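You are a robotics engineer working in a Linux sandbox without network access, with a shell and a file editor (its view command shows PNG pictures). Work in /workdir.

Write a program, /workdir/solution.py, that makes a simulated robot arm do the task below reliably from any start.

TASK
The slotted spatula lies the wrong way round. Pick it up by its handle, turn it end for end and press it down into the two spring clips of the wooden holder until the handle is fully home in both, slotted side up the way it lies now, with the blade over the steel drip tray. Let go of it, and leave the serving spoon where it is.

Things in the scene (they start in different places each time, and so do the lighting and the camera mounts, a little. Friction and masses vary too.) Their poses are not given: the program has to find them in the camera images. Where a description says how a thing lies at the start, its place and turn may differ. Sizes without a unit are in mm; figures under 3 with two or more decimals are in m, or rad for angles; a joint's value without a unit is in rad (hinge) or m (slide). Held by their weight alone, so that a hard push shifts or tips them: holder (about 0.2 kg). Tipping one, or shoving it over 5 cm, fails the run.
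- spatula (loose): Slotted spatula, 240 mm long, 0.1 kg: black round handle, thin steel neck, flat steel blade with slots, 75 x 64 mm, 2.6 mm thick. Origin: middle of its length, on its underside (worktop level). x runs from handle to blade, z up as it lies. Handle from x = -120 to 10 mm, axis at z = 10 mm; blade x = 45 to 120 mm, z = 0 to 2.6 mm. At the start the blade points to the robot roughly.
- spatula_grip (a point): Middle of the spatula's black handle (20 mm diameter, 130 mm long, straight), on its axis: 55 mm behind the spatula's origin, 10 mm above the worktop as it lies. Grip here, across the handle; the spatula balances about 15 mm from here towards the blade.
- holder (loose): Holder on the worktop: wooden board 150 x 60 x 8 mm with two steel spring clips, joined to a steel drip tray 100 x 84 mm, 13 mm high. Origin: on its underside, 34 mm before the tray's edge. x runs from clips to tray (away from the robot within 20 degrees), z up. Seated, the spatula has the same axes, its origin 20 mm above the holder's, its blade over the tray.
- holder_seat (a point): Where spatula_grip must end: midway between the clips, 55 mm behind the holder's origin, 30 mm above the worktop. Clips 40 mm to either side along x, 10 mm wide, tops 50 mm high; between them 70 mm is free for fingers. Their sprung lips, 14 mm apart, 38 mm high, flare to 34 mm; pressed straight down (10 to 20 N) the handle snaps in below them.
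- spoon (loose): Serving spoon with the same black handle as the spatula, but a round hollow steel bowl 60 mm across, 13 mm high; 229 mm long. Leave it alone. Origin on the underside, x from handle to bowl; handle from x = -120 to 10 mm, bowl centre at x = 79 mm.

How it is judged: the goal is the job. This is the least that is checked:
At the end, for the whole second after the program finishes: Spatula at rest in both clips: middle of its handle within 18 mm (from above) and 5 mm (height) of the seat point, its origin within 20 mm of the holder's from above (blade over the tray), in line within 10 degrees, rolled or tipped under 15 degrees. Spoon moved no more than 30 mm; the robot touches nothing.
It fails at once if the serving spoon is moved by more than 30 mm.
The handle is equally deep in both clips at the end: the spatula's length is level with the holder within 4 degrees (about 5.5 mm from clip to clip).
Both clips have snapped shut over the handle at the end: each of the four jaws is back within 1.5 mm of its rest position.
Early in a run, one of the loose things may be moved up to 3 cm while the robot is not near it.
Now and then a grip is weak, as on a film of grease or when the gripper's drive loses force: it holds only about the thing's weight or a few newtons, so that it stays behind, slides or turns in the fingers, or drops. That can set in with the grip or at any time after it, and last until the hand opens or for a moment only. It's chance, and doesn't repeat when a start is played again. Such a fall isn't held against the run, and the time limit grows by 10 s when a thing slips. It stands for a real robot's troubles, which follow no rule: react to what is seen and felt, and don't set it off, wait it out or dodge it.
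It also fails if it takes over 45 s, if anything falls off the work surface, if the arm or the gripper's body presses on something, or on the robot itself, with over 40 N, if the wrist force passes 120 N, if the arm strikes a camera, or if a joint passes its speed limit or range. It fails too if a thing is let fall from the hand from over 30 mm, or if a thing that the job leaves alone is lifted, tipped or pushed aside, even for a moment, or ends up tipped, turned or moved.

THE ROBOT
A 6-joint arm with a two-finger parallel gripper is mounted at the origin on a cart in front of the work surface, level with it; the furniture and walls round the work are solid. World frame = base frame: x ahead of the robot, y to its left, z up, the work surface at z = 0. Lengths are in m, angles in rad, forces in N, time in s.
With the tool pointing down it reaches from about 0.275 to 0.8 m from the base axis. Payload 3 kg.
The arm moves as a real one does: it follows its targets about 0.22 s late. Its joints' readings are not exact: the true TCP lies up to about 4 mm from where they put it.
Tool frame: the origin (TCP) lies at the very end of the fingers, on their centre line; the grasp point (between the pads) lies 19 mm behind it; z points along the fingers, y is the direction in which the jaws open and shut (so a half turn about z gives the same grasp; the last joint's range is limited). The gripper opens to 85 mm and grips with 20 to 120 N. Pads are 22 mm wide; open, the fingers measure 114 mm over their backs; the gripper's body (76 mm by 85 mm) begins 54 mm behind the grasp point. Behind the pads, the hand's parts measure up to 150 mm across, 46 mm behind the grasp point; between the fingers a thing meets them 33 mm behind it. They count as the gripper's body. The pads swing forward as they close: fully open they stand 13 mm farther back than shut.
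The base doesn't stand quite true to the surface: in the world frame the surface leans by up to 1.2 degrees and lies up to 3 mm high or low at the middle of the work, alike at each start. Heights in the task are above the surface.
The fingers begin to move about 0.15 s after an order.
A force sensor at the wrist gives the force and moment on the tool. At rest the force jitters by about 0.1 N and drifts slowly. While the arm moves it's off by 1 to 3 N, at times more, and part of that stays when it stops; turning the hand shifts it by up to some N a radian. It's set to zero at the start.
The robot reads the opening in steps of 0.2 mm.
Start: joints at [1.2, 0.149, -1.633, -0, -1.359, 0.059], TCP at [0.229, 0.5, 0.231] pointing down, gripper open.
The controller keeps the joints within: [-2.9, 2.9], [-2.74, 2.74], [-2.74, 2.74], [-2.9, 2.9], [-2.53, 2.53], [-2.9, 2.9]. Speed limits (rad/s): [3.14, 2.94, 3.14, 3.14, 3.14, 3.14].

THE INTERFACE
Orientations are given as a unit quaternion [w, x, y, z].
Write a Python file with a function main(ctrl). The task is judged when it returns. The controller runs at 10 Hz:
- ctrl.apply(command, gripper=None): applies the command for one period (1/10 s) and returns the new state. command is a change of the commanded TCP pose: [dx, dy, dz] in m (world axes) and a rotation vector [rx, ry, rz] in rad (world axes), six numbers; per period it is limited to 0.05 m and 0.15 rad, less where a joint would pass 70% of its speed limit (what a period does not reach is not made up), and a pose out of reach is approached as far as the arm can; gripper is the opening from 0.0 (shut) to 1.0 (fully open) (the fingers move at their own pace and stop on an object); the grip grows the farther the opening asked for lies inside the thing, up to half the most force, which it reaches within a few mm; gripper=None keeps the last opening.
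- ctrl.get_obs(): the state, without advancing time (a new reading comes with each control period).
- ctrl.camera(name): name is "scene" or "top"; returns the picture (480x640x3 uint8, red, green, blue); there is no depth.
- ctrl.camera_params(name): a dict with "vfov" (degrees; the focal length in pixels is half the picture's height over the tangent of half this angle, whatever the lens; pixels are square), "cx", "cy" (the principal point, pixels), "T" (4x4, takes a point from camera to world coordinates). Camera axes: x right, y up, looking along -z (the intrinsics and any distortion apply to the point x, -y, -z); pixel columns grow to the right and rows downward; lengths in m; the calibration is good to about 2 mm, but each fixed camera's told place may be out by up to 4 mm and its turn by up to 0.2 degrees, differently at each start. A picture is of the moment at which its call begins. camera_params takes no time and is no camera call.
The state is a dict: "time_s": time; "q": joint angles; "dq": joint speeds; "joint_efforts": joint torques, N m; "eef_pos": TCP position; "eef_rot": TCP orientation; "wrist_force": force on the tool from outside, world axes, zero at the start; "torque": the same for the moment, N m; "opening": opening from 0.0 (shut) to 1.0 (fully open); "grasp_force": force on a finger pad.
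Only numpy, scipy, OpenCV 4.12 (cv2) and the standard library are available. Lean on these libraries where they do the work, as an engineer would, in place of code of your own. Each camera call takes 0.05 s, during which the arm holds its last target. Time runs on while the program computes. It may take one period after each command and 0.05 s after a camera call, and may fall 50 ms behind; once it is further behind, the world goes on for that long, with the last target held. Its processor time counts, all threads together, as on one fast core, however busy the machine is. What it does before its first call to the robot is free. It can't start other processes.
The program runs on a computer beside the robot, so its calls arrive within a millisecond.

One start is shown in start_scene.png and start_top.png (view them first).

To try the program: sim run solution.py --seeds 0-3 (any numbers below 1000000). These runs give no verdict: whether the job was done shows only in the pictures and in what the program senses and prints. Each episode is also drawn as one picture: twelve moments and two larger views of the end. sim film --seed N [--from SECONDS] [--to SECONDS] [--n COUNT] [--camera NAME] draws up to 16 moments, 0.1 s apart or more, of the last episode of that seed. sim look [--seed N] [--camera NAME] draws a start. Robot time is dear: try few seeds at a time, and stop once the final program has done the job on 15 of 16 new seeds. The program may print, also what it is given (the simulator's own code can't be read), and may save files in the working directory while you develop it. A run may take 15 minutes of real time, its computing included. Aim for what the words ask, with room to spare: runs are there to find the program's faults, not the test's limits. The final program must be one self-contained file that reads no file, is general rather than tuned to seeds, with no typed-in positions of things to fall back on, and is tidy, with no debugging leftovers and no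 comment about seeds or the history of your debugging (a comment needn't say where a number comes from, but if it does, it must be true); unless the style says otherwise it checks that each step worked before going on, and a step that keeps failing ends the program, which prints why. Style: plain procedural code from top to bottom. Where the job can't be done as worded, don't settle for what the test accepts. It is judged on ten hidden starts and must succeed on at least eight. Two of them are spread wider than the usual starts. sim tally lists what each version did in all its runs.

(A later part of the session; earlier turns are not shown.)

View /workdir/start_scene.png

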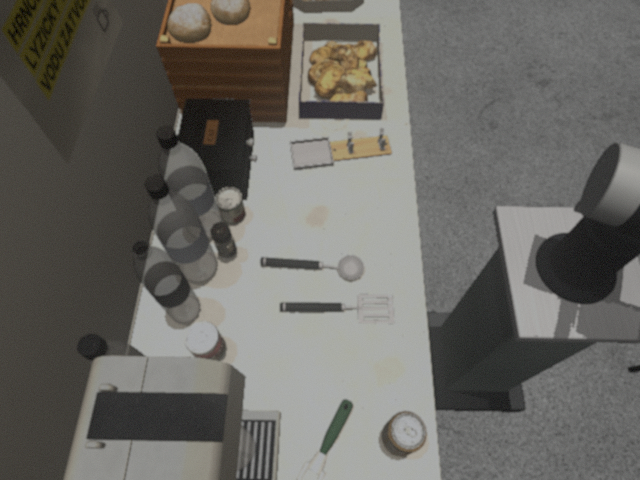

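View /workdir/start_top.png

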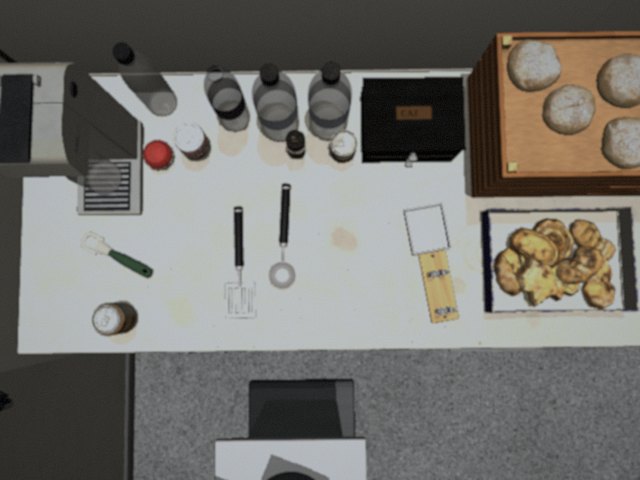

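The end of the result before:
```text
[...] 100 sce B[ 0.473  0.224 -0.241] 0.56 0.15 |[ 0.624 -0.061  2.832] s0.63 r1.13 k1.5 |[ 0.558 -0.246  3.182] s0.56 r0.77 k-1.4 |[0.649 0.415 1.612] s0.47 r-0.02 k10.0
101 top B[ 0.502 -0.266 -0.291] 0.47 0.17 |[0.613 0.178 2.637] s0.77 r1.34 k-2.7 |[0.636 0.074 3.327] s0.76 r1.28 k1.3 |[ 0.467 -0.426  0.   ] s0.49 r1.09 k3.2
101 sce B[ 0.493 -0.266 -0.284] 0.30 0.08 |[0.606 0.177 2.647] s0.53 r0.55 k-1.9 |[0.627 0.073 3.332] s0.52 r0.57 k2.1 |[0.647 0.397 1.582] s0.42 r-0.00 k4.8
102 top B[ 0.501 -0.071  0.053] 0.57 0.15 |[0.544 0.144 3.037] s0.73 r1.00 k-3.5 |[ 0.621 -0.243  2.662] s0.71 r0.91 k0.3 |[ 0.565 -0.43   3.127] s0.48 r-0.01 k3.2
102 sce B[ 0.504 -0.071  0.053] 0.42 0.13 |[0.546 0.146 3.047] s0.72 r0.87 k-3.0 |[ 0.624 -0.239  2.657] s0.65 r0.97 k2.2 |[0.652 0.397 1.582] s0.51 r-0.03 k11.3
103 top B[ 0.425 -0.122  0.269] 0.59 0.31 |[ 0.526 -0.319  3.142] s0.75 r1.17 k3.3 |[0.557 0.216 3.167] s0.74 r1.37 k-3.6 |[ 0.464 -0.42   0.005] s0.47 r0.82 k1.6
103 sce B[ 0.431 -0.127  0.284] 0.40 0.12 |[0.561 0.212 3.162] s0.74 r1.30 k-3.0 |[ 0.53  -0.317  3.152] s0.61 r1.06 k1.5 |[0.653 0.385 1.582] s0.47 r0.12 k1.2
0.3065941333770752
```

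```bash
cd /workdir; cat per.py > exp.py; cat >> exp.py <<'E'
import pickle
from scipy.spatial.transform import Rotation as Rot
def rot(yaw): return Rot.from_euler('xyz',[np.pi,0,yaw])
def main(ctrl):
    np.set_printoptions(precision=4,suppress=True,linewidth=200)
    LOG=[];IM={}
    o=ctrl.get_obs(); q=o['eef_rot']
    cmd=np.r_[o['eef_pos'],o['q'][0]-o['q'][5]]
    def snap(tag):
        IM[tag]=({n:(ctrl.camera(n),ctrl.camera_params(n)) for n in('top','scene')},ctrl.get_obs())
        return [make_view(*IM[tag][0][n]) for n in('top','scene')]
    def step(d,g=None,tag=''):
        d=np.array(d,float);cmd[:]+=d
        o=ctrl.apply(np.r_[d[:3],0,0,d[3]],g);LOG.append((tag,cmd.copy(),o));return o
    def move(goal,g=None,tag='',v=.03,w=.12):
        d=np.array(goal)-cmd;n=int(max(np.linalg.norm(d[:3])/v,abs(d[3])/w)*1.3)+2
        wt=np.minimum(np.minimum(np.arange(n)+1,n-np.arange(n)),4.);wt/=wt.sum()
        for k in wt: step(d*k,g,tag)
    def wait(n,g=None,tag='wait'):
        for _ in range(n): o=step([0]*4,g,tag)
        return o
    V=snap('start')
    hs=[h for _,h in find_handles(V[0])[:2]]
    h=max(hs,key=lambda h:slot_score(V[0],h)*100-10*max(0,bowl_score(V[0],h)))
    h=(h+fit(handle_score,V[1:],h,(.012,.012,0,.04,0))[0])/2
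    b=find_board(V[0])[0][0]; b=(b+fit(board_score,V[1:],b,(.012,.012,0,.04,0))[0])/2
    seat=b[:2]-.014*axes_of(b)[0][:2]
    q1=lambda p:np.arctan2(p[1],p[0])+.0324/np.hypot(*p[:2])
    opts=[(h[3]+k*np.pi,b[3]+k*np.pi+2*np.pi*m) for k in range(-2,2) for m in(0,1)]
    y0,y1=min(opts,key=lambda y:max(abs(q1(h)-y[0]),abs(q1(seat)-y[1])))
    print(h,b,y0,y1)
    move([h[0]-.1,h[1],.2,y0],.55,'go');wait(3);snap('standoff')
    move([*h[:2],.06,y0],None,'pre');wait(4);snap('pre')
    move([*h[:2],.012,y0],None,'down');f0=wait(4)['wrist_force'][2]
    for i in range(30):
        o=step([0,0,-.0012,0],None,'touch')
        if o['wrist_force'][2]-f0>5:break
    z=o['eef_pos'][2];wait(3,None,'touchwait')
    move([*h[:2],z+.0055,y0],None,'up');wait(10,0.,'close');snap('closed')
    move([*h[:2],.13,y0],None,'lift');wait(3);snap('lifted')
    move([.5,(h[1]+seat[1])/2,.13,(y0+y1)/2],None,'turn');wait(3);snap('mid')
    move([*seat,.13,y1],None,'turn');wait(3);snap('high')
    move([*seat,.06,y1],None,'hover');f0=wait(5)['wrist_force'][2];snap('hover')
    for i in range(40):
        o=step([0,0,-.0015,0],None,'ins')
        if o['wrist_force'][2]-f0>30 or cmd[2]<z+.017:break
    wait(4,None,'inswait');snap('in')
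    wait(6,.5,'open');move([*seat,.065,y1],None,'up');wait(7,0.,'shut');snap('shut');f0=wait(1)['wrist_force'][2]
    for i in range(40):
        o=step([0,0,-.0015,0],None,'press')
        if o['wrist_force'][2]-f0>10:break
    wait(3,None,'presswait')
    move([*seat,.2,y1],None,'up');move([.3,seat[1],.25,y1],None,'away');wait(3);snap('end')
    pickle.dump((LOG,IM,h,b),open('/workdir/exp_%d.pkl'%int(h[1]*1000),'wb'))
    for t,c,o in LOG:
        print('%5.2f %-9s'%(o['time_s'],t),(c[:3]*1000).round(1),(o['eef_pos']*1000).round(1),o['wrist_force'].round(1),o['torque'].round(2),'%.1f %.0f q6 %.2f'%(o['opening']*85,o['grasp_force'],o['q'][5]))
E
sim run exp.py --seeds 2; ls pics
```

```text
seed 2: ran (28.95 s, 0.55 s of it while the program computed)
  peaks (forces smoothed over 0.04 s; joint_speed as a share of its limit): {'wrist_N': 63.5, 'joint_speed': 0.26}
  printed:
    [ 0.6258 -0.0637  0.01    2.8253  0.    ] [ 0.4751  0.2239  0.008  -0.245   0.    ] -0.31624999999999837 2.896592653589793
     0.61 go        [231.9 494.4 230.5] [229.  499.8 230.7] [-0.  -0.1 -0.1] [-0.    0.01 -0.  ] 85.0 0 q6 0.06
     0.71 go        [237.6 483.5 229.9] [229.3 499.6 231. ] [0.1 1.  0.6] [0.05 0.02 0.01] 79.4 0 q6 0.06
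     0.81 go        [246.2 467.3 229. ] [232.2 494.2 231.3] [-0.1  0.7  1.6] [ 0.05  0.03 -0.  ] 66.0 0 q6 0.07
     0.91 go        [257.6 445.6 227.8] [238.1 482.1 230.2] [ 0.8 -0.5 -0. ] [ 0.04  0.03 -0.01] 51.3 0 q6 0.08
     1.01 go        [269.  423.9 226.6] [247.2 465.5 229.4] [-0.2  0.7  1. ] [ 0.02  0.   -0.  ] 46.6 0 q6 0.09
     1.11 go        [280.4 402.2 225.4] [257.7 446.1 228.7] [0.1 0.1 1.4] [ 0.01 -0.   -0.01] 46.6 0 q6 0.11
     1.21 go        [291.8 380.6 224.2] [268.8 425.5 227.8] [-1.7 -0.9  0.1] [ 0.01 -0.01  0.  ] 46.6 0 q6 0.12
     1.31 go        [303.2 358.9 223.1] [280.1 404.3 226.7] [-0.  -1.5 -0.8] [ 0. -0. -0.] 46.6 0 q6 0.14
     1.41 go        [314.7 337.2 221.9] [291.5 382.9 225.6] [ 0.6 -1.8 -1.7] [0.01 0.   0.01] 46.6 0 q6 0.15
     1.51 go        [326.1 315.6 220.7] [302.8 361.3 224.4] [ 0.5 -0.1 -1.3] [-0.   -0.   -0.01] 46.6 0 q6 0.16
     1.61 go        [337.5 293.9 219.5] [314.2 339.7 223.3] [0.5 0.  0.1] [-0.    0.01  0.02] 46.6 0 q6 0.17
     1.71 go        [348.9 272.2 218.3] [325.6 318.2 222.1] [ 1.2 -0.5 -1.3] [-0.01 -0.   -0.  ] 46.6 0 q6 0.17
     1.81 go        [360.3 250.5 217.1] [337.  296.6 221. ] [ 0.6  0.8 -1.3] [ 0.01 -0.   -0.  ] 46.6 0 q6 0.18
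     1.91 go        [371.7 228.9 216. ] [348.4 275.  219.8] [-1.1 -0.8  1.7] [ 0. -0.  0.] 46.6 0 q6 0.18
     2.01 go        [383.1 207.2 214.8] [359.8 253.4 218.7] [-2.2  1.  -1.1] [ 0.01 -0.   -0.01] 46.6 0 q6 0.18
     2.11 go        [394.6 185.5 213.6] [371.2 231.8 217.5] [ 0.6 -0.8 -1.4] [-0. -0. -0.] 46.6 0 q6 0.18
     2.21 go        [406.  163.8 212.4] [382.6 210.2 216.4] [-0.1  1.5 -0.6] [-0.    0.   -0.01] 46.6 0 q6 0.19
     2.31 go        [417.4 142.2 211.2] [394.1 188.7 215.8] [ 1.2  0.5 -0.1] [-0.   -0.01  0.  ] 46.6 0 q6 0.19
     2.41 go        [428.8 120.5 210.1] [404.9 166.8 215.7] [-1.   1.5  0.6] [ 0. -0. -0.] 46.6 0 q6 0.19
     2.51 go        [440.2  98.8 208.9] [414.2 144.3 213.3] [ 0.1 -0.4  0.4] [-0.01  0.01  0.  ] 46.6 0 q6 0.19
     2.61 go        [451.6  77.2 207.7] [424.7 122.6 211.3] [-0.6  0.8 -0.3] [ 0.  0. -0.] 46.6 0 q6 0.19
     2.71 go        [463.1  55.5 206.5] [436.2 101.2 210.4] [-0.3  1.  -0.9] [-0.01 -0.01 -0.01] 46.6 0 q6 0.19
     2.81 go        [474.5  33.8 205.3] [447.7  79.8 209.4] [-1.6 -0.3 -1.8] [-0.01 -0.    0.  ] 46.6 0 q6 0.19
     2.91 go        [485.9  12.1 204.1] [459.   58.3 208.4] [-1.4  0.9 -0.9] [0.01 0.   0.  ] 46.6 0 q6 0.20
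     3.01 go        [497.3  -9.5 203. ] [470.4  36.8 207.4] [-0.8 -0.4  0.2] [ 0.    0.   -0.01] 46.6 0 q6 0.20
     3.11 go        [508.7 -31.2 201.8] [481.8  15.3 206.4] [ 0.2  0.6 -0.1] [ 0.01 -0.01 -0.01] 46.6 0 q6 0.21
     3.21 go        [517.3 -47.5 200.9] [493.1  -6.1 205.4] [-0.5 -1.4 -0. ] [-0.02 -0.01 -0.01] 46.6 0 q6 0.22
     3.31 go        [523.  -58.3 200.3] [503.4 -25.7 204.3] [ 0.6 -1.9  0.4] [-0.03 -0.02 -0.  ] 46.6 0 q6 0.23
     3.41 go        [525.8 -63.7 200. ] [511.5 -41.8 203.3] [-0.6 -0.3  0.6] [-0.03 -0.   -0.  ] 46.6 0 q6 0.24
     3.51 wait      [525.8 -63.7 200. ] [518.3 -53.1 202.4] [ 0.7 -0.2  0.8] [-0.04 -0.01 -0.01] 46.6 0 q6 0.25
     3.61 wait      [525.8 -63.7 200. ] [522.3 -59.2 201.4] [-0.2 -0.7  0.2] [-0.03 -0.02  0.01] 46.6 0 q6 0.25
     3.71 wait      [525.8 -63.7 200. ] [524.  -61.7 200.7] [-0.2 -0.4  0.1] [-0.01 -0.01 -0.  ] 46.6 0 q6 0.26
     3.91 pre       [530.  -63.7 194.2] [525.5 -62.9 200.6] [-0.5  0.2  0.6] [ 0.    0.03 -0.  ] 46.6 0 q6 0.26
     4.01 pre       [538.3 -63.7 182.5] [527.6 -63.1 198.7] [0.1 0.4 0.1] [-0.    0.02 -0.02] 46.6 0 q6 0.26
     4.11 pre       [550.8 -63.7 165. ] [532.7 -63.4 192.6] [-0.9 -0.4  0.7] [0.   0.02 0.01] 46.6 0 q6 0.26
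     4.21 pre       [567.5 -63.7 141.7] [541.3 -63.9 181. ] [-1.   0.5  0.8] [0.02 0.02 0.  ] 46.6 0 q6 0.26
     4.31 pre       [584.2 -63.7 118.3] [553.5 -64.6 164.3] [-0.1 -0.2  0.5] [-0.01  0.02  0.  ] 46.6 0 q6 0.26
     4.41 pre       [600.8 -63.7  95. ] [568.2 -65.4 143.8] [-2.1 -0.4 -0.2] [-0.01 -0.   -0.01] 46.6 0 q6 0.26
     4.51 pre       [613.3 -63.7  77.5] [583.8 -66.4 121.7] [-2.   0.5  1.5] [-0.02 -0.01 -0.01] 46.6 0 q6 0.26
     4.61 pre       [621.7 -63.7  65.8] [598.1 -67.2 100.4] [ 0.4 -1.6  0.9] [ 0.   -0.01 -0.  ] 46.6 0 q6 0.26
     4.71 pre       [625.8 -63.7  60. ] [609.6 -67.9  82.7] [ 0.2 -1.3  0.7] [-0.   -0.02  0.01] 46.6 0 q6 0.27
     4.81 wait      [625.8 -63.7  60. ] [617.5 -68.3  70.2] [ 0.9  0.7 -1. ] [-0.   -0.03 -0.  ] 46.6 0 q6 0.27
     4.91 wait      [625.8 -63.7  60. ] [621.7 -68.3  63.7] [-0.1 -0.7 -0.8] [ 0.01 -0.02 -0.  ] 46.6 0 q6 0.27
     5.01 wait      [625.8 -63.7  60. ] [623.9 -66.8  61.9] [-0.1 -0.5 -0.8] [-0.01 -0.   -0.  ] 46.6 0 q6 0.27
     5.11 wait      [625.8 -63.7  60. ] [625.2 -65.3  61.7] [-0.  -0.7 -0.5] [0.01 0.01 0.  ] 46.6 0 q6 0.27
     5.31 down      [625.8 -63.7  52. ] [626.  -63.8  61. ] [-0.4  0.  -0.1] [ 0.01  0.   -0.  ] 46.6 0 q6 0.27
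     5.41 down      [625.8 -63.7  36. ] [627.  -63.6  58.5] [-1.   0.6  0.5] [ 0.    0.01 -0.  ] 46.6 0 q6 0.27
     5.51 down      [625.8 -63.7  20. ] [629.4 -63.6  51.5] [-1.7 -0.2  0.4] [0.01 0.01 0.01] 46.6 0 q6 0.27
     5.61 down      [625.8 -63.7  12. ] [630.7 -63.7  39.3] [-0.4  0.5  0.8] [ 0.01 -0.02 -0.01] 46.6 0 q6 0.27
     5.71 wait      [625.8 -63.7  12. ] [628.2 -63.5  25.3] [ 0.9 -0.5 -0.4] [0.01 0.01 0.01] 46.6 0 q6 0.27
     5.81 wait      [625.8 -63.7  12. ] [626.4 -63.5  16.9] [-0.2 -0.1 -1.1] [-0.01  0.01 -0.01] 46.6 0 q6 0.27
     5.91 wait      [625.8 -63.7  12. ] [626.3 -63.5  14.3] [-0.1 -0.5  0.1] [-0.01  0.01 -0.01] 46.6 0 q6 0.27
     6.01 wait      [625.8 -63.7  12. ] [626.5 -63.5  13.8] [-0.3 -0.1  0.1] [-0.   -0.   -0.01] 46.6 0 q6 0.27
     6.11 touch     [625.8 -63.7  10.8] [626.5 -63.5  13.4] [-0.2 -0.   0.1] [-0.01 -0.01 -0.  ] 46.6 0 q6 0.27
     6.21 touch     [625.8 -63.7   9.6] [626.4 -63.5  12.7] [-0.2 -0.1  0.1] [0.01 0.01 0.01] 46.6 0 q6 0.27
     6.31 touch     [625.8 -63.7   8.4] [626.3 -63.5  11.6] [-0.1 -0.1 -0.1] [-0. -0. -0.] 46.6 0 q6 0.27
     6.41 touch     [625.8 -63.7   7.2] [626.1 -63.4  10.3] [-0.3 -0.4 -0.1] [-0.   -0.01  0.01] 46.6 0 q6 0.27
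     6.51 touch     [625.8 -63.7   6. ] [626.  -63.4   9. ] [-0.4 -0.4  0.1] [0.01 0.   0.01] 46.6 0 q6 0.27
     6.61 touch     [625.8 -63.7   4.8] [626.  -63.4   7.8] [-0.3 -0.4 -0.3] [-0.01  0.   -0.  ] 46.6 0 q6 0.27
     6.71 touch     [625.8 -63.7   3.6] [626.  -63.4   6.6] [ 0.2 -0.2 -0.3] [ 0. -0.  0.] 46.6 0 q6 0.27
     6.81 touch     [625.8 -63.7   2.4] [626.  -63.4   5.4] [ 0.5 -0.1  0.3] [ 0.01  0.   -0.01] 46.6 0 q6 0.27
     6.91 touch     [625.8 -63.7   1.2] [626.  -63.4   4.2] [-0.3 -0.1  0.4] [-0.    0.01 -0.01] 46.6 0 q6 0.27
     7.01 touch     [625.8 -63.7   0. ] [626.  -63.4   3. ] [ 0.  -0.2  0.2] [-0.    0.01 -0.01] 46.6 0 q6 0.27
     7.11 touch     [625.8 -63.7  -1.2] [626.  -63.4   1.8] [-0.1 -0.2  0.4] [ 0.  0. -0.] 46.6 0 q6 0.27
     7.21 touch     [625.8 -63.7  -2.4] [626.  -63.4   0.6] [-0.3 -0.   0.3] [-0.01 -0.   -0.01] 46.6 0 q6 0.27
     7.31 touch     [625.8 -63.7  -3.6] [626.  -63.4  -0.6] [-0.3 -0.2  0.3] [ 0.   -0.01 -0.  ] 46.6 0 q6 0.27
     7.41 touch     [625.8 -63.7  -4.8] [626.  -63.4  -1.5] [-3.2  1.3 16.8] [0.7  0.44 0.08] 46.6 9 q6 0.27
     7.51 touchwait [625.8 -63.7  -4.8] [626.  -63.4  -1.5] [-3.4  1.5 18.6] [0.79 0.47 0.09] 46.9 9 q6 0.27
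     7.61 touchwait [625.8 -63.7  -4.8] [626.1 -63.4  -1.5] [-6.2  1.9 20.5] [0.89 1.02 0.17] 46.9 10 q6 0.27
     7.71 touchwait [625.8 -63.7  -4.8] [626.1 -63.4  -1.6] [-7.   2.6 31.5] [1.34 1.04 0.19] 46.9 16 q6 0.27
     7.81 up        [625.8 -63.7  -0.4] [626.1 -63.4  -1.6] [-6.8  2.6 31.4] [1.34 1.03 0.18] 46.9 16 q6 0.27
     7.91 up        [625.8 -63.7   4. ] [626.1 -63.4  -1.6] [-6.9  2.7 31.5] [1.33 1.02 0.18] 46.9 16 q6 0.27
     8.01 close     [625.8 -63.7   4. ] [626.1 -63.4  -1.6] [-6.9  2.6 31.5] [1.34 1.02 0.19] 46.9 16 q6 0.27
     8.11 close     [625.8 -63.7   4. ] [626.7 -61.7  -0.8] [ 5.6 39.1 43.1] [ 8.54 -1.2   0.19] 41.3 21 q6 0.27
     8.21 close     [625.8 -63.7   4. ] [627.6 -58.5   0.7] [ 7.1 24.6 35.1] [ 5.56 -1.64  0.03] 26.6 17 q6 0.27
     8.31 close     [625.8 -63.7   4. ] [627.8 -58.5   1.2] [ 4.3 19.6 31. ] [ 4.1  -0.9   0.01] 18.0 60 q6 0.27
     8.41 close     [625.8 -63.7   4. ] [627.8 -58.5   1.2] [ 4.5 20.3 30.9] [ 4.32 -0.93  0.03] 18.0 60 q6 0.27
     8.51 close     [625.8 -63.7   4. ] [627.4 -59.2   1.2] [ 1.2  0.8 26.6] [ 0.33 -0.33 -0.02] 17.8 72 q6 0.27
     8.61 close     [625.8 -63.7   4. ] [627.  -59.5   1.1] [ 0.2 -1.6 15.8] [ 0.01 -0.1  -0.02] 19.9 10 q6 0.27
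     8.71 close     [625.8 -63.7   4. ] [627.  -59.5   1.1] [-0.1 -1.2 15.6] [ 0.05 -0.07 -0.  ] 19.9 8 q6 0.27
     8.81 close     [625.8 -63.7   4. ] [627.  -59.5   1.1] [ 0.  -1.4 15.8] [ 0.05 -0.08 -0.03] 19.9 8 q6 0.27
     8.91 close     [625.8 -63.7   4. ] [627.  -59.5   1.1] [-0.1 -1.2 15.7] [ 0.06 -0.06 -0.01] 19.9 8 q6 0.27
     9.11 lift      [625.8 -63.7  11.9] [627.  -59.5   1.1] [ 0.6 -1.2 15.4] [ 0.08 -0.2  -0.01] 19.9 8 q6 0.27
     9.21 lift      [625.8 -63.7  27.6] [625.4 -59.3   1.6] [ 0.2  0.  -1.8] [ 0.06 -0.01 -0.01] 19.9 0 q6 0.27
     9.31 lift      [625.8 -63.7  51.3] [622.6 -59.2   7.9] [ 0.3 -0.1 -1. ] [ 0.05 -0.02 -0.01] 19.9 1 q6 0.27
     9.41 lift      [625.8 -63.7  82.8] [620.9 -59.1  24.1] [-0.3  0.9 -0.3] [-0.    0.01 -0.01] 10.6 0 q6 0.27
     9.51 lift      [625.8 -63.7 106.4] [622.6 -59.2  48.6] [-1.  -2.  -1.3] [-0.01 -0.02 -0.02] 0.0 0 q6 0.27
     9.61 lift      [625.8 -63.7 122.1] [623.9 -59.2  74.4] [-0.  -1.8 -0.3] [-0.   -0.01  0.  ] 0.0 0 q6 0.27
     9.71 lift      [625.8 -63.7 130. ] [624.5 -59.3  96.4] [ 1.3 -1.7  0.5] [ 0.01 -0.    0.01] 0.0 0 q6 0.27
     9.81 wait      [625.8 -63.7 130. ] [624.7 -59.3 112.4] [ 0.1 -0.6 -0.5] [ 0.04  0.   -0.  ] 0.0 0 q6 0.27
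     9.91 wait      [625.8 -63.7 130. ] [625.3 -60.6 122.1] [-0.1 -0.8  0.4] [ 0.01 -0.   -0.  ] 0.0 0 q6 0.27
    10.01 wait      [625.8 -63.7 130. ] [625.5 -62.2 126.4] [-0.5  0.   0.7] [-0.01  0.   -0.  ] 0.0 0 q6 0.27
    10.21 turn      [623.9 -61.4 130. ] [625.4 -63.2 128.9] [-0.2 -0.4 -0.2] [ 0.01 -0.   -0.  ] 0.0 0 q6 0.27
    10.31 turn      [620.  -56.9 130. ] [625.7 -63.3 130.4] [ 0.2 -0.5 -0.6] [-0.    0.   -0.01] 0.0 0 q6 0.26
    10.41 turn      [614.1 -50.1 130. ] [625.7 -63.2 133.4] [ 0.1 -0.5  0.3] [ 0.   -0.03  0.  ] 0.0 0 q6 0.23
    10.51 turn      [606.2 -41.  130. ] [620.8 -60.8 133.8] [ 0.3 -0.3  0.3] [-0.03 -0.03 -0.  ] 0.0 0 q6 0.19
    10.61 turn      [598.3 -31.9 130. ] [613.9 -54.6 133.5] [ 0.4 -0.9 -0.7] [-0.01 -0.   -0.01] 0.0 0 q6 0.13
    10.71 turn      [590.5 -22.8 130. ] [607.3 -46.6 133.5] [0.8 1.1 0. ] [ 0.   -0.01  0.  ] 0.0 0 q6 0.05
    10.81 turn      [582.6 -13.7 130. ] [599.9 -37.8 133.6] [-0.2 -0.4 -0.1] [-0.01  0.   -0.01] 0.0 0 q6 -0.03
    10.91 turn      [574.7  -4.6 130. ] [592.4 -28.7 133.7] [-0.1 -0.8  0.9] [ 0.01 -0.   -0.  ] 0.0 0 q6 -0.11
    11.01 turn      [566.9   4.5 130. ] [584.7 -19.6 133.7] [ 0.3 -0.7  0.5] [-0.    0.01  0.  ] 0.0 0 q6 -0.19
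    11.11 turn      [559.   13.6 130. ] [576.9 -10.5 133.8] [-2.1  0.1  0.6] [-0.01 -0.   -0.01] 0.0 0 q6 -0.28
    11.21 turn      [551.1  22.7 130. ] [569.2  -1.3 133.8] [ 0.5 -0.7  0.9] [-0.02 -0.01  0.  ] 0.0 0 q6 -0.36
    11.31 turn      [543.3  31.8 130. ] [561.4   7.9 133.8] [-0.7 -0.7  0.2] [ 0.01  0.01 -0.01] 0.0 0 q6 -0.45
    11.41 turn      [535.4  40.9 130. ] [553.6  17.1 133.8] [ 0.7 -0.9  0.9] [-0.   -0.   -0.01] 0.0 0 q6 -0.53
    11.51 turn      [527.5  50.  130. ] [545.9  26.3 133.8] [ 0.   0.2 -0.2] [ 0.01 -0.    0.01] 0.0 0 q6 -0.61
    11.61 turn      [519.7  59.1 130. ] [538.1  35.5 133.8] [-0.1  0.1 -0.9] [ 0.   -0.01 -0.  ] 0.0 0 q6 -0.69
    11.71 turn      [511.8  68.1 130. ] [530.3  44.6 133.8] [0.  0.8 0.2] [0.01 0.01 0.01] 0.0 0 q6 -0.77
    11.81 turn      [505.9  75.  130. ] [522.6  53.8 133.9] [ 0.3 -0.7  1.3] [ 0.01  0.01 -0.  ] 0.0 0 q6 -0.85
    11.91 turn      [502.   79.5 130. ] [515.6  62.1 134. ] [0.3 0.1 0.4] [ 0.01  0.02 -0.01] 0.0 0 q6 -0.92
    12.01 turn      [500.   81.8 130. ] [509.9  68.8 134. ] [-0.4 -0.2  0.6] [0.02 0.01 0.  ] 0.0 0 q6 -0.98
    12.11 wait      [500.   81.8 130. ] [505.9  73.5 134.1] [-0.2  0.2 -0.4] [0.01 0.01 0.  ] 0.0 0 q6 -1.02
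    12.21 wait      [500.   81.8 130. ] [503.8  76.6 133.7] [ 0.7 -0.7  0.2] [ 0.01  0.01 -0.  ] 0.0 0 q6 -1.04
    12.31 wait      [500.   81.8 130. ] [502.1  78.9 132.4] [ 0.4 -0.2  0. ] [-0.    0.01 -0.  ] 0.0 0 q6 -1.06
    12.51 turn      [499.4  84.1 130. ] [500.6  81.2 131. ] [ 0.4 -0.7  0. ] [-0.01 -0.   -0.  ] 0.0 0 q6 -1.06
    12.61 turn      [498.2  88.6 130. ] [500.1  82.6 130.8] [ 0.1 -0.9 -0.2] [-0.01 -0.01 -0.01] 0.0 0 q6 -1.07
    12.71 turn      [496.4  95.4 130. ] [499.3  85.3 130.7] [ 0.3 -0.8  0.8] [-0.02  0.01  0.01] 0.0 0 q6 -1.10
    12.81 turn      [494.  104.5 130. ] [498.1  89.9 130.6] [0.1 0.3 1. ] [-0.01 -0.01 -0.01] 0.0 0 q6 -1.14
    12.91 turn      [491.6 113.6 130. ] [496.4  96.5 130.7] [-0.5  0.2 -0.4] [-0.02 -0.    0.01] 0.0 0 q6 -1.20
    13.01 turn      [489.2 122.7 130. ] [494.3 104.5 130.7] [ 0.2  0.2 -0.3] [-0.01 -0.   -0.01] 0.0 0 q6 -1.27
    13.11 turn      [486.8 131.8 130. ] [492.  113.1 130.7] [ 1.   0.2 -0.1] [-0.  0. -0.] 0.0 0 q6 -1.35
    13.21 turn      [484.4 140.9 130. ] [489.7 122.  130.7] [ 0.4 -0.8 -0.7] [-0.   -0.01  0.  ] 0.0 0 q6 -1.43
    13.31 turn      [482. 150. 130.] [487.3 131.1 130.7] [ 0.3  1.4 -0.2] [-0.01 -0.   -0.  ] 0.0 0 q6 -1.51
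    13.41 turn      [479.6 159.1 130. ] [484.8 140.1 130.7] [-0.3 -0.1 -0.6] [0.01 0.   0.01] 0.0 0 q6 -1.59
    13.51 turn      [477.2 168.2 130. ] [482.1 149.  130.7] [0.5 0.3 0.2] [ 0.   -0.    0.01] 0.0 0 q6 -1.67
    13.61 turn      [474.8 177.3 130. ] [479.3 158.  130.7] [-0.5 -1.7  0.4] [-0.01  0.01  0.01] 0.0 0 q6 -1.75
    13.71 turn      [472.4 186.4 130. ] [476.3 166.8 130.7] [-0.6 -0.6 -0.3] [-0.    0.02 -0.  ] 0.0 0 q6 -1.83
    13.81 turn      [469.9 195.5 130. ] [473.1 175.5 130.7] [ 0.  -0.6  0.3] [ 0.   -0.01  0.01] 0.0 0 q6 -1.92
    13.91 turn      [467.5 204.6 130. ] [469.9 184.2 130.8] [-0.3  0.2  0.2] [-0.01 -0.    0.  ] 0.0 0 q6 -2.00
    14.01 turn      [465.1 213.7 130. ] [467.7 193.3 131.3] [-0.8 -1.1  0.4] [-0.01 -0.    0.  ] 0.0 0 q6 -2.08
    14.11 turn      [463.3 220.5 130. ] [465.5 202.4 131.4] [ 1.5 -0.4  0.4] [-0.    0.01  0.01] 0.0 0 q6 -2.16
    14.21 turn      [462.1 225.  130. ] [463.4 210.6 131.4] [-0.8  0.1 -0.1] [0.01 0.02 0.01] 0.0 0 q6 -2.23
    14.31 turn      [461.5 227.3 130. ] [461.7 217.3 131.4] [ 0.9  1.  -0.9] [0.   0.02 0.  ] 0.0 0 q6 -2.29
    14.41 wait      [461.5 227.3 130. ] [460.5 222.  131.3] [ 0.2 -0.2 -0.2] [0.02 0.02 0.01] 0.0 0 q6 -2.33
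    14.51 wait      [461.5 227.3 130. ] [460.2 224.8 131.4] [-0.3 -0.1 -0.3] [ 0.01  0.01 -0.  ] 0.0 0 q6 -2.36
    14.61 wait      [461.5 227.3 130. ] [461.  226.4 131.2] [0.  0.5 0.1] [ 0.01  0.   -0.  ] 0.0 0 q6 -2.37
    14.81 hover     [461.5 227.3 122.2] [461.7 227.4 130.4] [-0.   0.2  0. ] [ 0.   -0.01  0.02] 0.0 0 q6 -2.37
    14.91 hover     [461.5 227.3 106.7] [461.5 227.3 128.4] [-1.  -0.1  0.5] [-0.03  0.03  0.01] 0.0 0 q6 -2.38
    15.01 hover     [461.5 227.3  83.3] [464.8 229.3 122.5] [-0.3 -0.2  1.6] [ 0.01 -0.02 -0.01] 0.0 0 q6 -2.38
    15.11 hover     [461.5 227.3  67.8] [465.2 229.6 106.9] [-1.6  0.8  1. ] [0.   0.   0.01] 0.0 0 q6 -2.38
    15.21 hover     [461.5 227.3  60. ] [464.1 228.9  88.8] [ 0.7  1.7 -1.2] [ 0.  0. -0.] 0.0 0 q6 -2.38
    15.31 wait      [461.5 227.3  60. ] [463.4 228.5  74.6] [-0.6  0.1  0.5] [-0.    0.   -0.01] 0.0 0 q6 -2.38
    15.41 wait      [461.5 227.3  60. ] [462.4 228.   66.3] [ 0.  -0.1  0.1] [0. 0. 0.] 0.0 0 q6 -2.38
    15.51 wait      [461.5 227.3  60. ] [462.2 227.8  63.1] [-0.5  0.6  0.2] [ 0.   -0.01  0.01] 0.0 0 q6 -2.38
    15.61 wait      [461.5 227.3  60. ] [462.2 227.8  62.1] [-0.3  0.2  0.4] [ 0.01 -0.    0.02] 0.0 0 q6 -2.38
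    15.71 wait      [461.5 227.3  60. ] [462.2 227.8  61.6] [-0.   0.2  0.2] [0.   0.01 0.  ] 0.0 0 q6 -2.38
    15.91 ins       [461.5 227.3  58.5] [461.9 227.6  60.9] [-0.1  0.5  0.2] [0.   0.01 0.01] 0.0 0 q6 -2.38
    16.01 ins       [461.5 227.3  57. ] [461.8 227.6  60.2] [-0.1  0.   0.4] [0.01 0.01 0.01] 0.0 0 q6 -2.38
    16.11 ins       [461.5 227.3  55.5] [461.8 227.5  59. ] [-0.7  0.3  0.2] [0.   0.   0.01] 0.0 0 q6 -2.38
    16.21 ins       [461.5 227.3  54. ] [461.9 227.2  57.6] [ 0.2  0.1 -0.1] [ 0.01 -0.   -0.  ] 0.0 0 q6 -2.38
    16.31 ins       [461.5 227.3  52.5] [461.9 227.2  56.1] [0.2 0.3 0.5] [-0.    0.   -0.01] 0.0 0 q6 -2.38
    16.41 ins       [461.5 227.3  51. ] [461.9 227.2  54.7] [ 0.2 -0.   0. ] [-0.01 -0.    0.01] 0.0 0 q6 -2.38
    16.51 ins       [461.5 227.3  49.5] [461.9 227.2  53.2] [ 0.2 -0.1  0.3] [-0.02 -0.   -0.01] 0.0 0 q6 -2.38
    16.61 ins       [461.5 227.3  48. ] [461.9 227.3  51.7] [-0.2  0.4  0. ] [-0.   -0.    0.01] 0.0 0 q6 -2.38
    16.71 ins       [461.5 227.3  46.5] [461.9 227.2  50.2] [-0.4 -0.  -0.1] [ 0. -0. -0.] 0.0 0 q6 -2.38
    16.81 ins       [461.5 227.3  45. ] [461.9 227.2  48.7] [-0.1 -0.2  0. ] [ 0. -0. -0.] 0.0 0 q6 -2.38
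    16.91 ins       [461.5 227.3  43.5] [461.9 227.2  47.2] [-0.  -0.3  0.9] [-0.01 -0.01 -0.01] 0.0 0 q6 -2.38
    17.01 ins       [461.5 227.3  42. ] [461.9 227.2  45.7] [ 0.3  0.1 -0.1] [-0.01  0.   -0.  ] 0.0 0 q6 -2.38
    17.11 ins       [461.5 227.3  40.5] [461.9 227.2  44.2] [-0.1  0.5 -0. ] [-0.   -0.    0.01] 0.0 0 q6 -2.38
    17.21 ins       [461.5 227.3  39. ] [461.9 227.2  42.7] [-0.5  0.4 -0.2] [-0.01  0.    0.  ] 0.0 0 q6 -2.38
    17.31 ins       [461.5 227.3  37.5] [461.9 227.2  41.2] [0.  0.2 0.2] [0.01 0.01 0.  ] 0.0 0 q6 -2.38
    17.41 ins       [461.5 227.3  36. ] [461.9 227.2  39.7] [-0.2  0.5  0. ] [0. 0. 0.] 0.0 0 q6 -2.38
    17.51 ins       [461.5 227.3  34.5] [461.9 227.2  38.2] [ 0.1  0.  -0.3] [-0.01  0.01 -0.01] 0.0 0 q6 -2.38
    17.61 ins       [461.5 227.3  33. ] [461.9 227.2  36.7] [ 0.2 -0.   0.5] [ 0.01 -0.01  0.01] 0.0 0 q6 -2.38
    17.71 ins       [461.5 227.3  31.5] [461.9 227.2  35.2] [ 0.  -0.4 -0.1] [0.01 0.   0.  ] 0.0 0 q6 -2.38
    17.81 ins       [461.5 227.3  30. ] [461.9 227.2  33.7] [-0.1  0.3  0.2] [-0.    0.01  0.01] 0.0 0 q6 -2.38
    17.91 ins       [461.5 227.3  28.5] [461.9 227.2  32.2] [-0.3 -0.1  0.3] [ 0.   -0.    0.01] 0.0 0 q6 -2.38
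    18.01 ins       [461.5 227.3  27. ] [461.9 227.3  30.7] [-0.2 -0.1  0.3] [ 0.  0. -0.] 0.0 0 q6 -2.38
    18.11 ins       [461.5 227.3  25.5] [461.9 227.3  29.2] [-0.   0.4  0.2] [ 0.01 -0.01 -0.  ] 0.0 0 q6 -2.38
    18.21 ins       [461.5 227.3  24. ] [461.9 227.2  27.7] [0.2 0.  0.2] [ 0.   -0.01 -0.  ] 0.0 0 q6 -2.38
    18.31 ins       [461.5 227.3  22.5] [461.8 227.4  26.2] [0.2 0.5 0.4] [0.   0.01 0.  ] 0.0 0 q6 -2.38
    18.41 ins       [461.5 227.3  21. ] [461.6 227.5  24.6] [-0.1  0.3  0.2] [-0. -0.  0.] 0.0 0 q6 -2.38
    18.51 ins       [461.5 227.3  19.5] [461.6 227.6  23.1] [ 0.2  0.6 -0.4] [-0.   -0.01 -0.  ] 0.0 0 q6 -2.38
    18.61 ins       [461.5 227.3  18. ] [461.6 227.6  21.6] [-0.3  0.1 -0. ] [-0.01  0.01 -0.01] 0.0 0 q6 -2.38
    18.71 ins       [461.5 227.3  16.5] [461.6 227.6  20.1] [-0.   0.3  0.3] [-0.01 -0.   -0.  ] 0.0 0 q6 -2.38
    18.81 ins       [461.5 227.3  15. ] [461.6 227.6  18.6] [0.1 0.3 0.3] [-0.    0.01  0.  ] 0.0 0 q6 -2.38
    18.91 inswait   [461.5 227.3  15. ] [461.6 227.6  17.2] [ 0.2  0.3 -0.2] [-0.    0.01  0.01] 0.0 0 q6 -2.38
    19.01 inswait   [461.5 227.3  15. ] [461.5 227.5  16.1] [-0.2  0.4 -0.2] [-0.   -0.01  0.01] 0.0 0 q6 -2.38
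    19.11 inswait   [461.5 227.3  15. ] [461.6 227.5  15.7] [-0.   0.2  0.1] [-0. -0.  0.] 0.0 0 q6 -2.38
    19.21 inswait   [461.5 227.3  15. ] [461.6 227.6  15.7] [-0.2  0.4  0.1] [-0.01 -0.    0.  ] 0.0 0 q6 -2.38
    19.41 open      [461.5 227.3  15. ] [461.7 227.6  15.6] [-0.2  0.3 -0.1] [-0.01 -0.01 -0.  ] 0.0 0 q6 -2.38
    19.51 open      [461.5 227.3  15. ] [461.7 227.6  15.6] [-0.1  0.3 -0. ] [ 0.01 -0.    0.01] 6.0 0 q6 -2.38
    19.61 open      [461.5 227.3  15. ] [461.6 227.6  15.6] [-0.2  0.3  0. ] [-0.  0.  0.] 20.8 0 q6 -2.38
    19.71 open      [461.5 227.3  15. ] [461.6 227.6  15.5] [-0.2  0.2  0.2] [ 0.   -0.01 -0.  ] 35.6 0 q6 -2.38
    19.81 open      [461.5 227.3  15. ] [461.5 227.8  15.5] [-0.2  0.4  0. ] [-0.01  0.01  0.  ] 42.5 0 q6 -2.38
    19.91 open      [461.5 227.3  15. ] [461.4 228.1  15.5] [-0.3  0.2 -0.2] [-0.01 -0.    0.01] 42.5 0 q6 -2.38
    20.01 up        [461.5 227.3  23.3] [461.3 228.2  15.5] [-0.2  0.3 -0.1] [0.   0.   0.01] 42.5 0 q6 -2.38
    20.11 up        [461.5 227.3  40. ] [461.1 228.1  15.7] [ 0.1  0.5 -0.9] [ 0.01 -0.01 -0.  ] 42.5 0 q6 -2.38
    20.21 up        [461.5 227.3  56.7] [458.1 226.3  21.6] [ 0.3  1.1 -1.1] [ 0.01  0.   -0.  ] 42.5 0 q6 -2.38
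    20.31 up        [461.5 227.3  65. ] [456.7 225.6  35.2] [ 0.3 -0.5  0. ] [-0.01  0.02  0.  ] 42.5 0 q6 -2.38
    20.41 shut      [461.5 227.3  65. ] [459.5 227.2  50.9] [0.1 0.  0.4] [ 0.   -0.01  0.  ] 42.5 0 q6 -2.38
    20.51 shut      [461.5 227.3  65. ] [461.3 228.2  60.3] [-0.7  0.4  0.1] [ 0.01 -0.01 -0.01] 36.7 0 q6 -2.38
    20.61 shut      [461.5 227.3  65. ] [461.2 228.1  63.3] [0.  0.6 0.1] [-0.  0. -0.] 21.7 0 q6 -2.38
    20.71 shut      [461.5 227.3  65. ] [460.9 227.9  64. ] [ 0.2  0.4 -0.2] [-0.    0.    0.01] 6.9 0 q6 -2.38
    20.81 shut      [461.5 227.3  65. ] [460.9 227.9  64.5] [-0.3  0.2 -0.2] [-0.02 -0.01  0.01] 0.0 0 q6 -2.38
    20.91 shut      [461.5 227.3  65. ] [461.  228.   64.9] [-0.3  0.1 -0. ] [-0.01 -0.   -0.  ] 0.0 0 q6 -2.38
    21.01 shut      [461.5 227.3  65. ] [461.2 228.1  65.2] [0.1 0.3 0. ] [-0. -0. -0.] 0.0 0 q6 -2.38
    21.21 wait      [461.5 227.3  65. ] [461.3 228.2  65.4] [-0.2  0.3 -0. ] [-0.   -0.01  0.  ] 0.0 0 q6 -2.38
    21.31 press     [461.5 227.3  63.5] [461.3 228.2  65.5] [-0.2  0.3 -0.2] [-0.01  0.    0.  ] 0.0 0 q6 -2.38
    21.41 press     [461.5 227.3  62. ] [461.3 228.2  65.4] [-0.1  0.2 -0.2] [-0.    0.01  0.  ] 0.0 0 q6 -2.38
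    21.51 press     [461.5 227.3  60.5] [461.3 228.2  65.5] [-0.1  0.3 -0.2] [ 0.   -0.01  0.02] 0.0 0 q6 -2.38
    21.61 press     [461.5 227.3  59. ] [461.4 228.2  65.5] [-0.5  0.1 -0.3] [-0.    0.02 -0.  ] 0.0 0 q6 -2.38
    21.71 press     [461.5 227.3  57.5] [462.8 229.1  65.4] [-0.3  0.1  0.6] [ 0.  0. -0.] 0.0 0 q6 -2.38
    21.81 press     [461.5 227.3  56. ] [463.4 229.4  63.6] [-0.1 -0.3 -0.3] [-0.01  0.01 -0.01] 0.0 0 q6 -2.38
    21.91 press     [461.5 227.3  54.5] [463.5 229.5  61.2] [ 0.1 -0.3  0.5] [0.   0.01 0.01] 0.0 0 q6 -2.38
    22.01 press     [461.5 227.3  53. ] [463.7 229.6  59.3] [ 0.6 -0.2  0.5] [-0.   -0.02 -0.  ] 0.0 0 q6 -2.38
    22.11 press     [461.5 227.3  51.5] [462.8 229.1  56.7] [ 0.  -0.1  0.4] [ 0.   -0.01  0.  ] 0.0 0 q6 -2.38
    22.21 press     [461.5 227.3  50. ] [462.  228.6  54.4] [-0.   0.2  0.4] [-0.  0. -0.] 0.0 0 q6 -2.38
    22.31 press     [461.5 227.3  48.5] [461.9 228.   52.5] [0.  0.2 0.1] [-0.01 -0.    0.01] 0.0 0 q6 -2.38
    22.41 press     [461.5 227.3  47. ] [461.9 227.6  50.9] [ 0.  -0.4  0.5] [-0.01 -0.    0.  ] 0.0 0 q6 -2.38
    22.51 press     [461.5 227.3  45.5] [461.8 227.5  49.3] [-0.1  0.   0. ] [-0.01  0.    0.  ] 0.0 0 q6 -2.38
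    22.61 press     [461.5 227.3  44. ] [461.8 227.5  47.7] [-0.1 -0.5  0.2] [-0.02 -0.02  0.01] 0.0 0 q6 -2.38
    22.71 press     [461.5 227.3  42.5] [461.7 227.5  46.2] [-0.2  0.2  0.4] [-0.01  0.01  0.  ] 0.0 0 q6 -2.38
    22.81 press     [461.5 227.3  41. ] [461.7 227.5  44.7] [-0.1  0.1  0.1] [-0.   -0.01  0.01] 0.0 0 q6 -2.38
    22.91 press     [461.5 227.3  39.5] [461.7 227.4  43.2] [-0.2 -0.1  0.1] [-0. -0.  0.] 0.0 0 q6 -2.38
    23.01 press     [461.5 227.3  38. ] [461.7 227.4  41.6] [-0.5  0.1  0.1] [-0.  0.  0.] 0.0 0 q6 -2.38
    23.11 press     [461.5 227.3  36.5] [461.7 227.4  40.1] [-0.4 -0.2  0.2] [-0.01  0.01 -0.01] 0.0 0 q6 -2.38
    23.21 press     [461.5 227.3  35. ] [461.7 227.4  38.6] [0.1 0.2 0.1] [0.   0.   0.01] 0.0 0 q6 -2.38
    23.31 press     [461.5 227.3  33.5] [461.7 227.5  37.1] [-0.1  0.2  0.3] [-0.01  0.    0.  ] 0.0 0 q6 -2.38
    23.41 press     [461.5 227.3  32. ] [461.7 227.4  35.6] [0.  0.3 0.1] [-0.01 -0.    0.02] 0.0 0 q6 -2.38
    23.51 press     [461.5 227.3  30.5] [461.7 227.4  34.1] [-0.3 -0.1  0.5] [ 0.01 -0.01 -0.  ] 0.0 0 q6 -2.38
    23.61 press     [461.5 227.3  29. ] [461.7 227.4  32.6] [0.2 0.2 0.3] [ 0.01 -0.01 -0.  ] 0.0 0 q6 -2.38
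    23.71 press     [461.5 227.3  27.5] [461.7 227.4  31.1] [-0.   0.2  0.1] [ 0.01 -0.01 -0.  ] 0.0 0 q6 -2.38
    23.81 press     [461.5 227.3  26. ] [461.7 227.4  29.6] [-0.4 -0.3  0.6] [-0.01 -0.   -0.  ] 0.0 0 q6 -2.38
    23.91 press     [461.5 227.3  24.5] [461.7 227.4  28.1] [-0.3  0.   0.4] [ 0.01 -0.    0.01] 0.0 0 q6 -2.38
    24.01 press     [461.5 227.3  23. ] [461.7 227.4  26.6] [-0.1 -0.  -0.2] [ 0. -0.  0.] 0.0 0 q6 -2.38
    24.11 press     [461.5 227.3  21.5] [461.7 227.4  25.1] [0.2 0.4 0.3] [ 0.   -0.01  0.01] 0.0 0 q6 -2.38
    24.21 press     [461.5 227.3  20. ] [461.9 227.1  23.7] [ 0.2 -0.   0.5] [0.   0.01 0.01] 0.0 0 q6 -2.38
    24.31 press     [461.5 227.3  18.5] [461.9 227.1  22.2] [-0.2 -0.2 -0.1] [ 0.   -0.    0.01] 0.0 0 q6 -2.38
    24.41 press     [461.5 227.3  17. ] [461.9 227.2  20.7] [-0.2 -0.1  0.1] [-0.01  0.01 -0.01] 0.0 0 q6 -2.38
    24.51 press     [461.5 227.3  15.5] [461.9 227.1  19.2] [-0.1 -0.2  0.1] [ 0.01 -0.01  0.  ] 0.0 0 q6 -2.38
    24.61 press     [461.5 227.3  14. ] [461.9 227.2  17.7] [ 0.   0.1 -0.1] [-0.01  0.01 -0.01] 0.0 0 q6 -2.38
    24.71 press     [461.5 227.3  12.5] [461.9 227.2  16.2] [-0.4 -0.4 -0.1] [ 0.   -0.01  0.  ] 0.0 0 q6 -2.38
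    24.81 press     [461.5 227.3  11. ] [461.9 227.2  14.7] [-0.2  0.3 -0. ] [ 0.  0. -0.] 0.0 0 q6 -2.38
    24.91 press     [461.5 227.3   9.5] [461.9 227.2  14.2] [-5.7 -0.3 33.2] [0.01 1.1  0.01] 0.0 16 q6 -2.38
    25.01 presswait [461.5 227.3   9.5] [462.  227.2  14.1] [-9.7 -1.2 50.2] [-0.16  1.91  0.01] 0.0 25 q6 -2.38
    25.11 presswait [461.5 227.3   9.5] [462.  227.2  14. ] [-10.5  -1.3  57.7] [-0.14  2.06  0.03] 0.0 29 q6 -2.38
    25.21 presswait [461.5 227.3   9.5] [462.  227.2  14. ] [-12.9  -2.2  61.8] [-0.3   2.5   0.01] 0.0 31 q6 -2.38
    25.31 up        [461.5 227.3  16.3] [462.  227.2  14. ] [-12.8  -2.1  62.2] [-0.29  2.51  0.01] 0.0 31 q6 -2.38
    25.41 up        [461.5 227.3  29.9] [462.  227.2  14. ] [-12.8  -1.9  60.9] [-0.29  2.47  0.02] 0.0 30 q6 -2.38
    25.51 up        [461.5 227.3  50.3] [461.4 226.9  15.8] [0.  0.2 0.1] [ 0.02 -0.04  0.  ] 0.0 0 q6 -2.38
    25.61 up        [461.5 227.3  77.5] [457.4 224.6  25.1] [-0.6  0.2 -1.2] [-0.01  0.03 -0.  ] 0.0 0 q6 -2.38
    25.71 up        [461.5 227.3 104.7] [456.7 224.1  44.2] [-0.7 -0.3  0.5] [-0.    0.01  0.  ] 0.0 0 q6 -2.38
    25.81 up        [461.5 227.3 132. ] [458.  224.9  68.8] [-0.4  0.5 -0. ] [-0.01 -0.    0.  ] 0.0 0 q6 -2.38
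    25.91 up        [461.5 227.3 159.2] [458.8 225.4  94.9] [ 0.2 -0.8 -1.1] [-0.01  0.02 -0.  ] 0.0 0 q6 -2.38
    26.01 up        [461.5 227.3 179.6] [459.4 225.7 121.5] [ 0.2 -0.2  0.1] [-0.01 -0.    0.01] 0.0 0 q6 -2.38
    26.11 up        [461.5 227.3 193.2] [459.9 225.9 146.2] [-0.4 -0.9  1.1] [ 0.   -0.01  0.  ] 0.0 0 q6 -2.38
    26.21 up        [461.5 227.3 200. ] [460.2 226.1 166.2] [-0.6  0.7  0.4] [ 0. -0. -0.] 0.0 0 q6 -2.38
    26.31 away      [454.8 227.3 202.1] [460.1 226.1 180.5] [-0.6 -0.1 -0.2] [ 0.   -0.02 -0.01] 0.0 0 q6 -2.38
    26.41 away      [441.3 227.3 206.2] [458.6 225.2 190.8] [ 0.3 -0.2 -0.3] [-0.04  0.    0.  ] 0.0 0 q6 -2.37
    26.51 away      [421.1 227.3 212.5] [454.7 226.2 201.3] [ 0.9 -0.   0.3] [-0.01 -0.07  0.  ] 0.0 0 q6 -2.37
    26.61 away      [394.2 227.3 220.8] [441.7 227.  208.5] [ 1.4  1.1 -0.4] [-0.   -0.03 -0.01] 0.0 0 q6 -2.35
    26.71 away      [367.3 227.3 229.2] [421.6 227.1 214.8] [ 0.8  0.3 -1.2] [-0.01 -0.02 -0.01] 0.0 0 q6 -2.33
    26.81 away      [340.4 227.3 237.5] [397.7 227.4 222.8] [-1.1 -1.4  1. ] [ 0.   -0.02  0.01] 0.0 0 q6 -2.30
    26.91 away      [320.2 227.3 243.8] [372.1 227.8 231.2] [-0.7  0.2 -1.2] [-0.01  0.02 -0.01] 0.0 0 q6 -2.27
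    27.01 away      [306.7 227.3 247.9] [348.3 228.  239. ] [-1.5  1.3 -0.9] [-0.    0.03  0.02] 0.0 0 q6 -2.23
    27.11 away      [300.  227.3 250. ] [329.  228.  245.3] [-0.6  0.5 -0.7] [ 0.01  0.05 -0.01] 0.0 0 q6 -2.21
    27.21 wait      [300.  227.3 250. ] [315.5 228.  249.5] [ 0.6  0.  -0.7] [-0.01  0.05  0.  ] 0.0 0 q6 -2.18
    27.31 wait      [300.  227.3 250. ] [307.6 227.8 251.3] [-0.5  0.4 -0. ] [-0.    0.03  0.  ] 0.0 0 q6 -2.17
    27.41 wait      [300.  227.3 250. ] [303.8 227.7 251.1] [-0.7  0.1  0.2] [-0.    0.01  0.  ] 0.0 0 q6 -2.17
seed 2 drawn, picture: /workdir/pics/film_5_2.png
1 run
film_5_2.png
look_1.png
```

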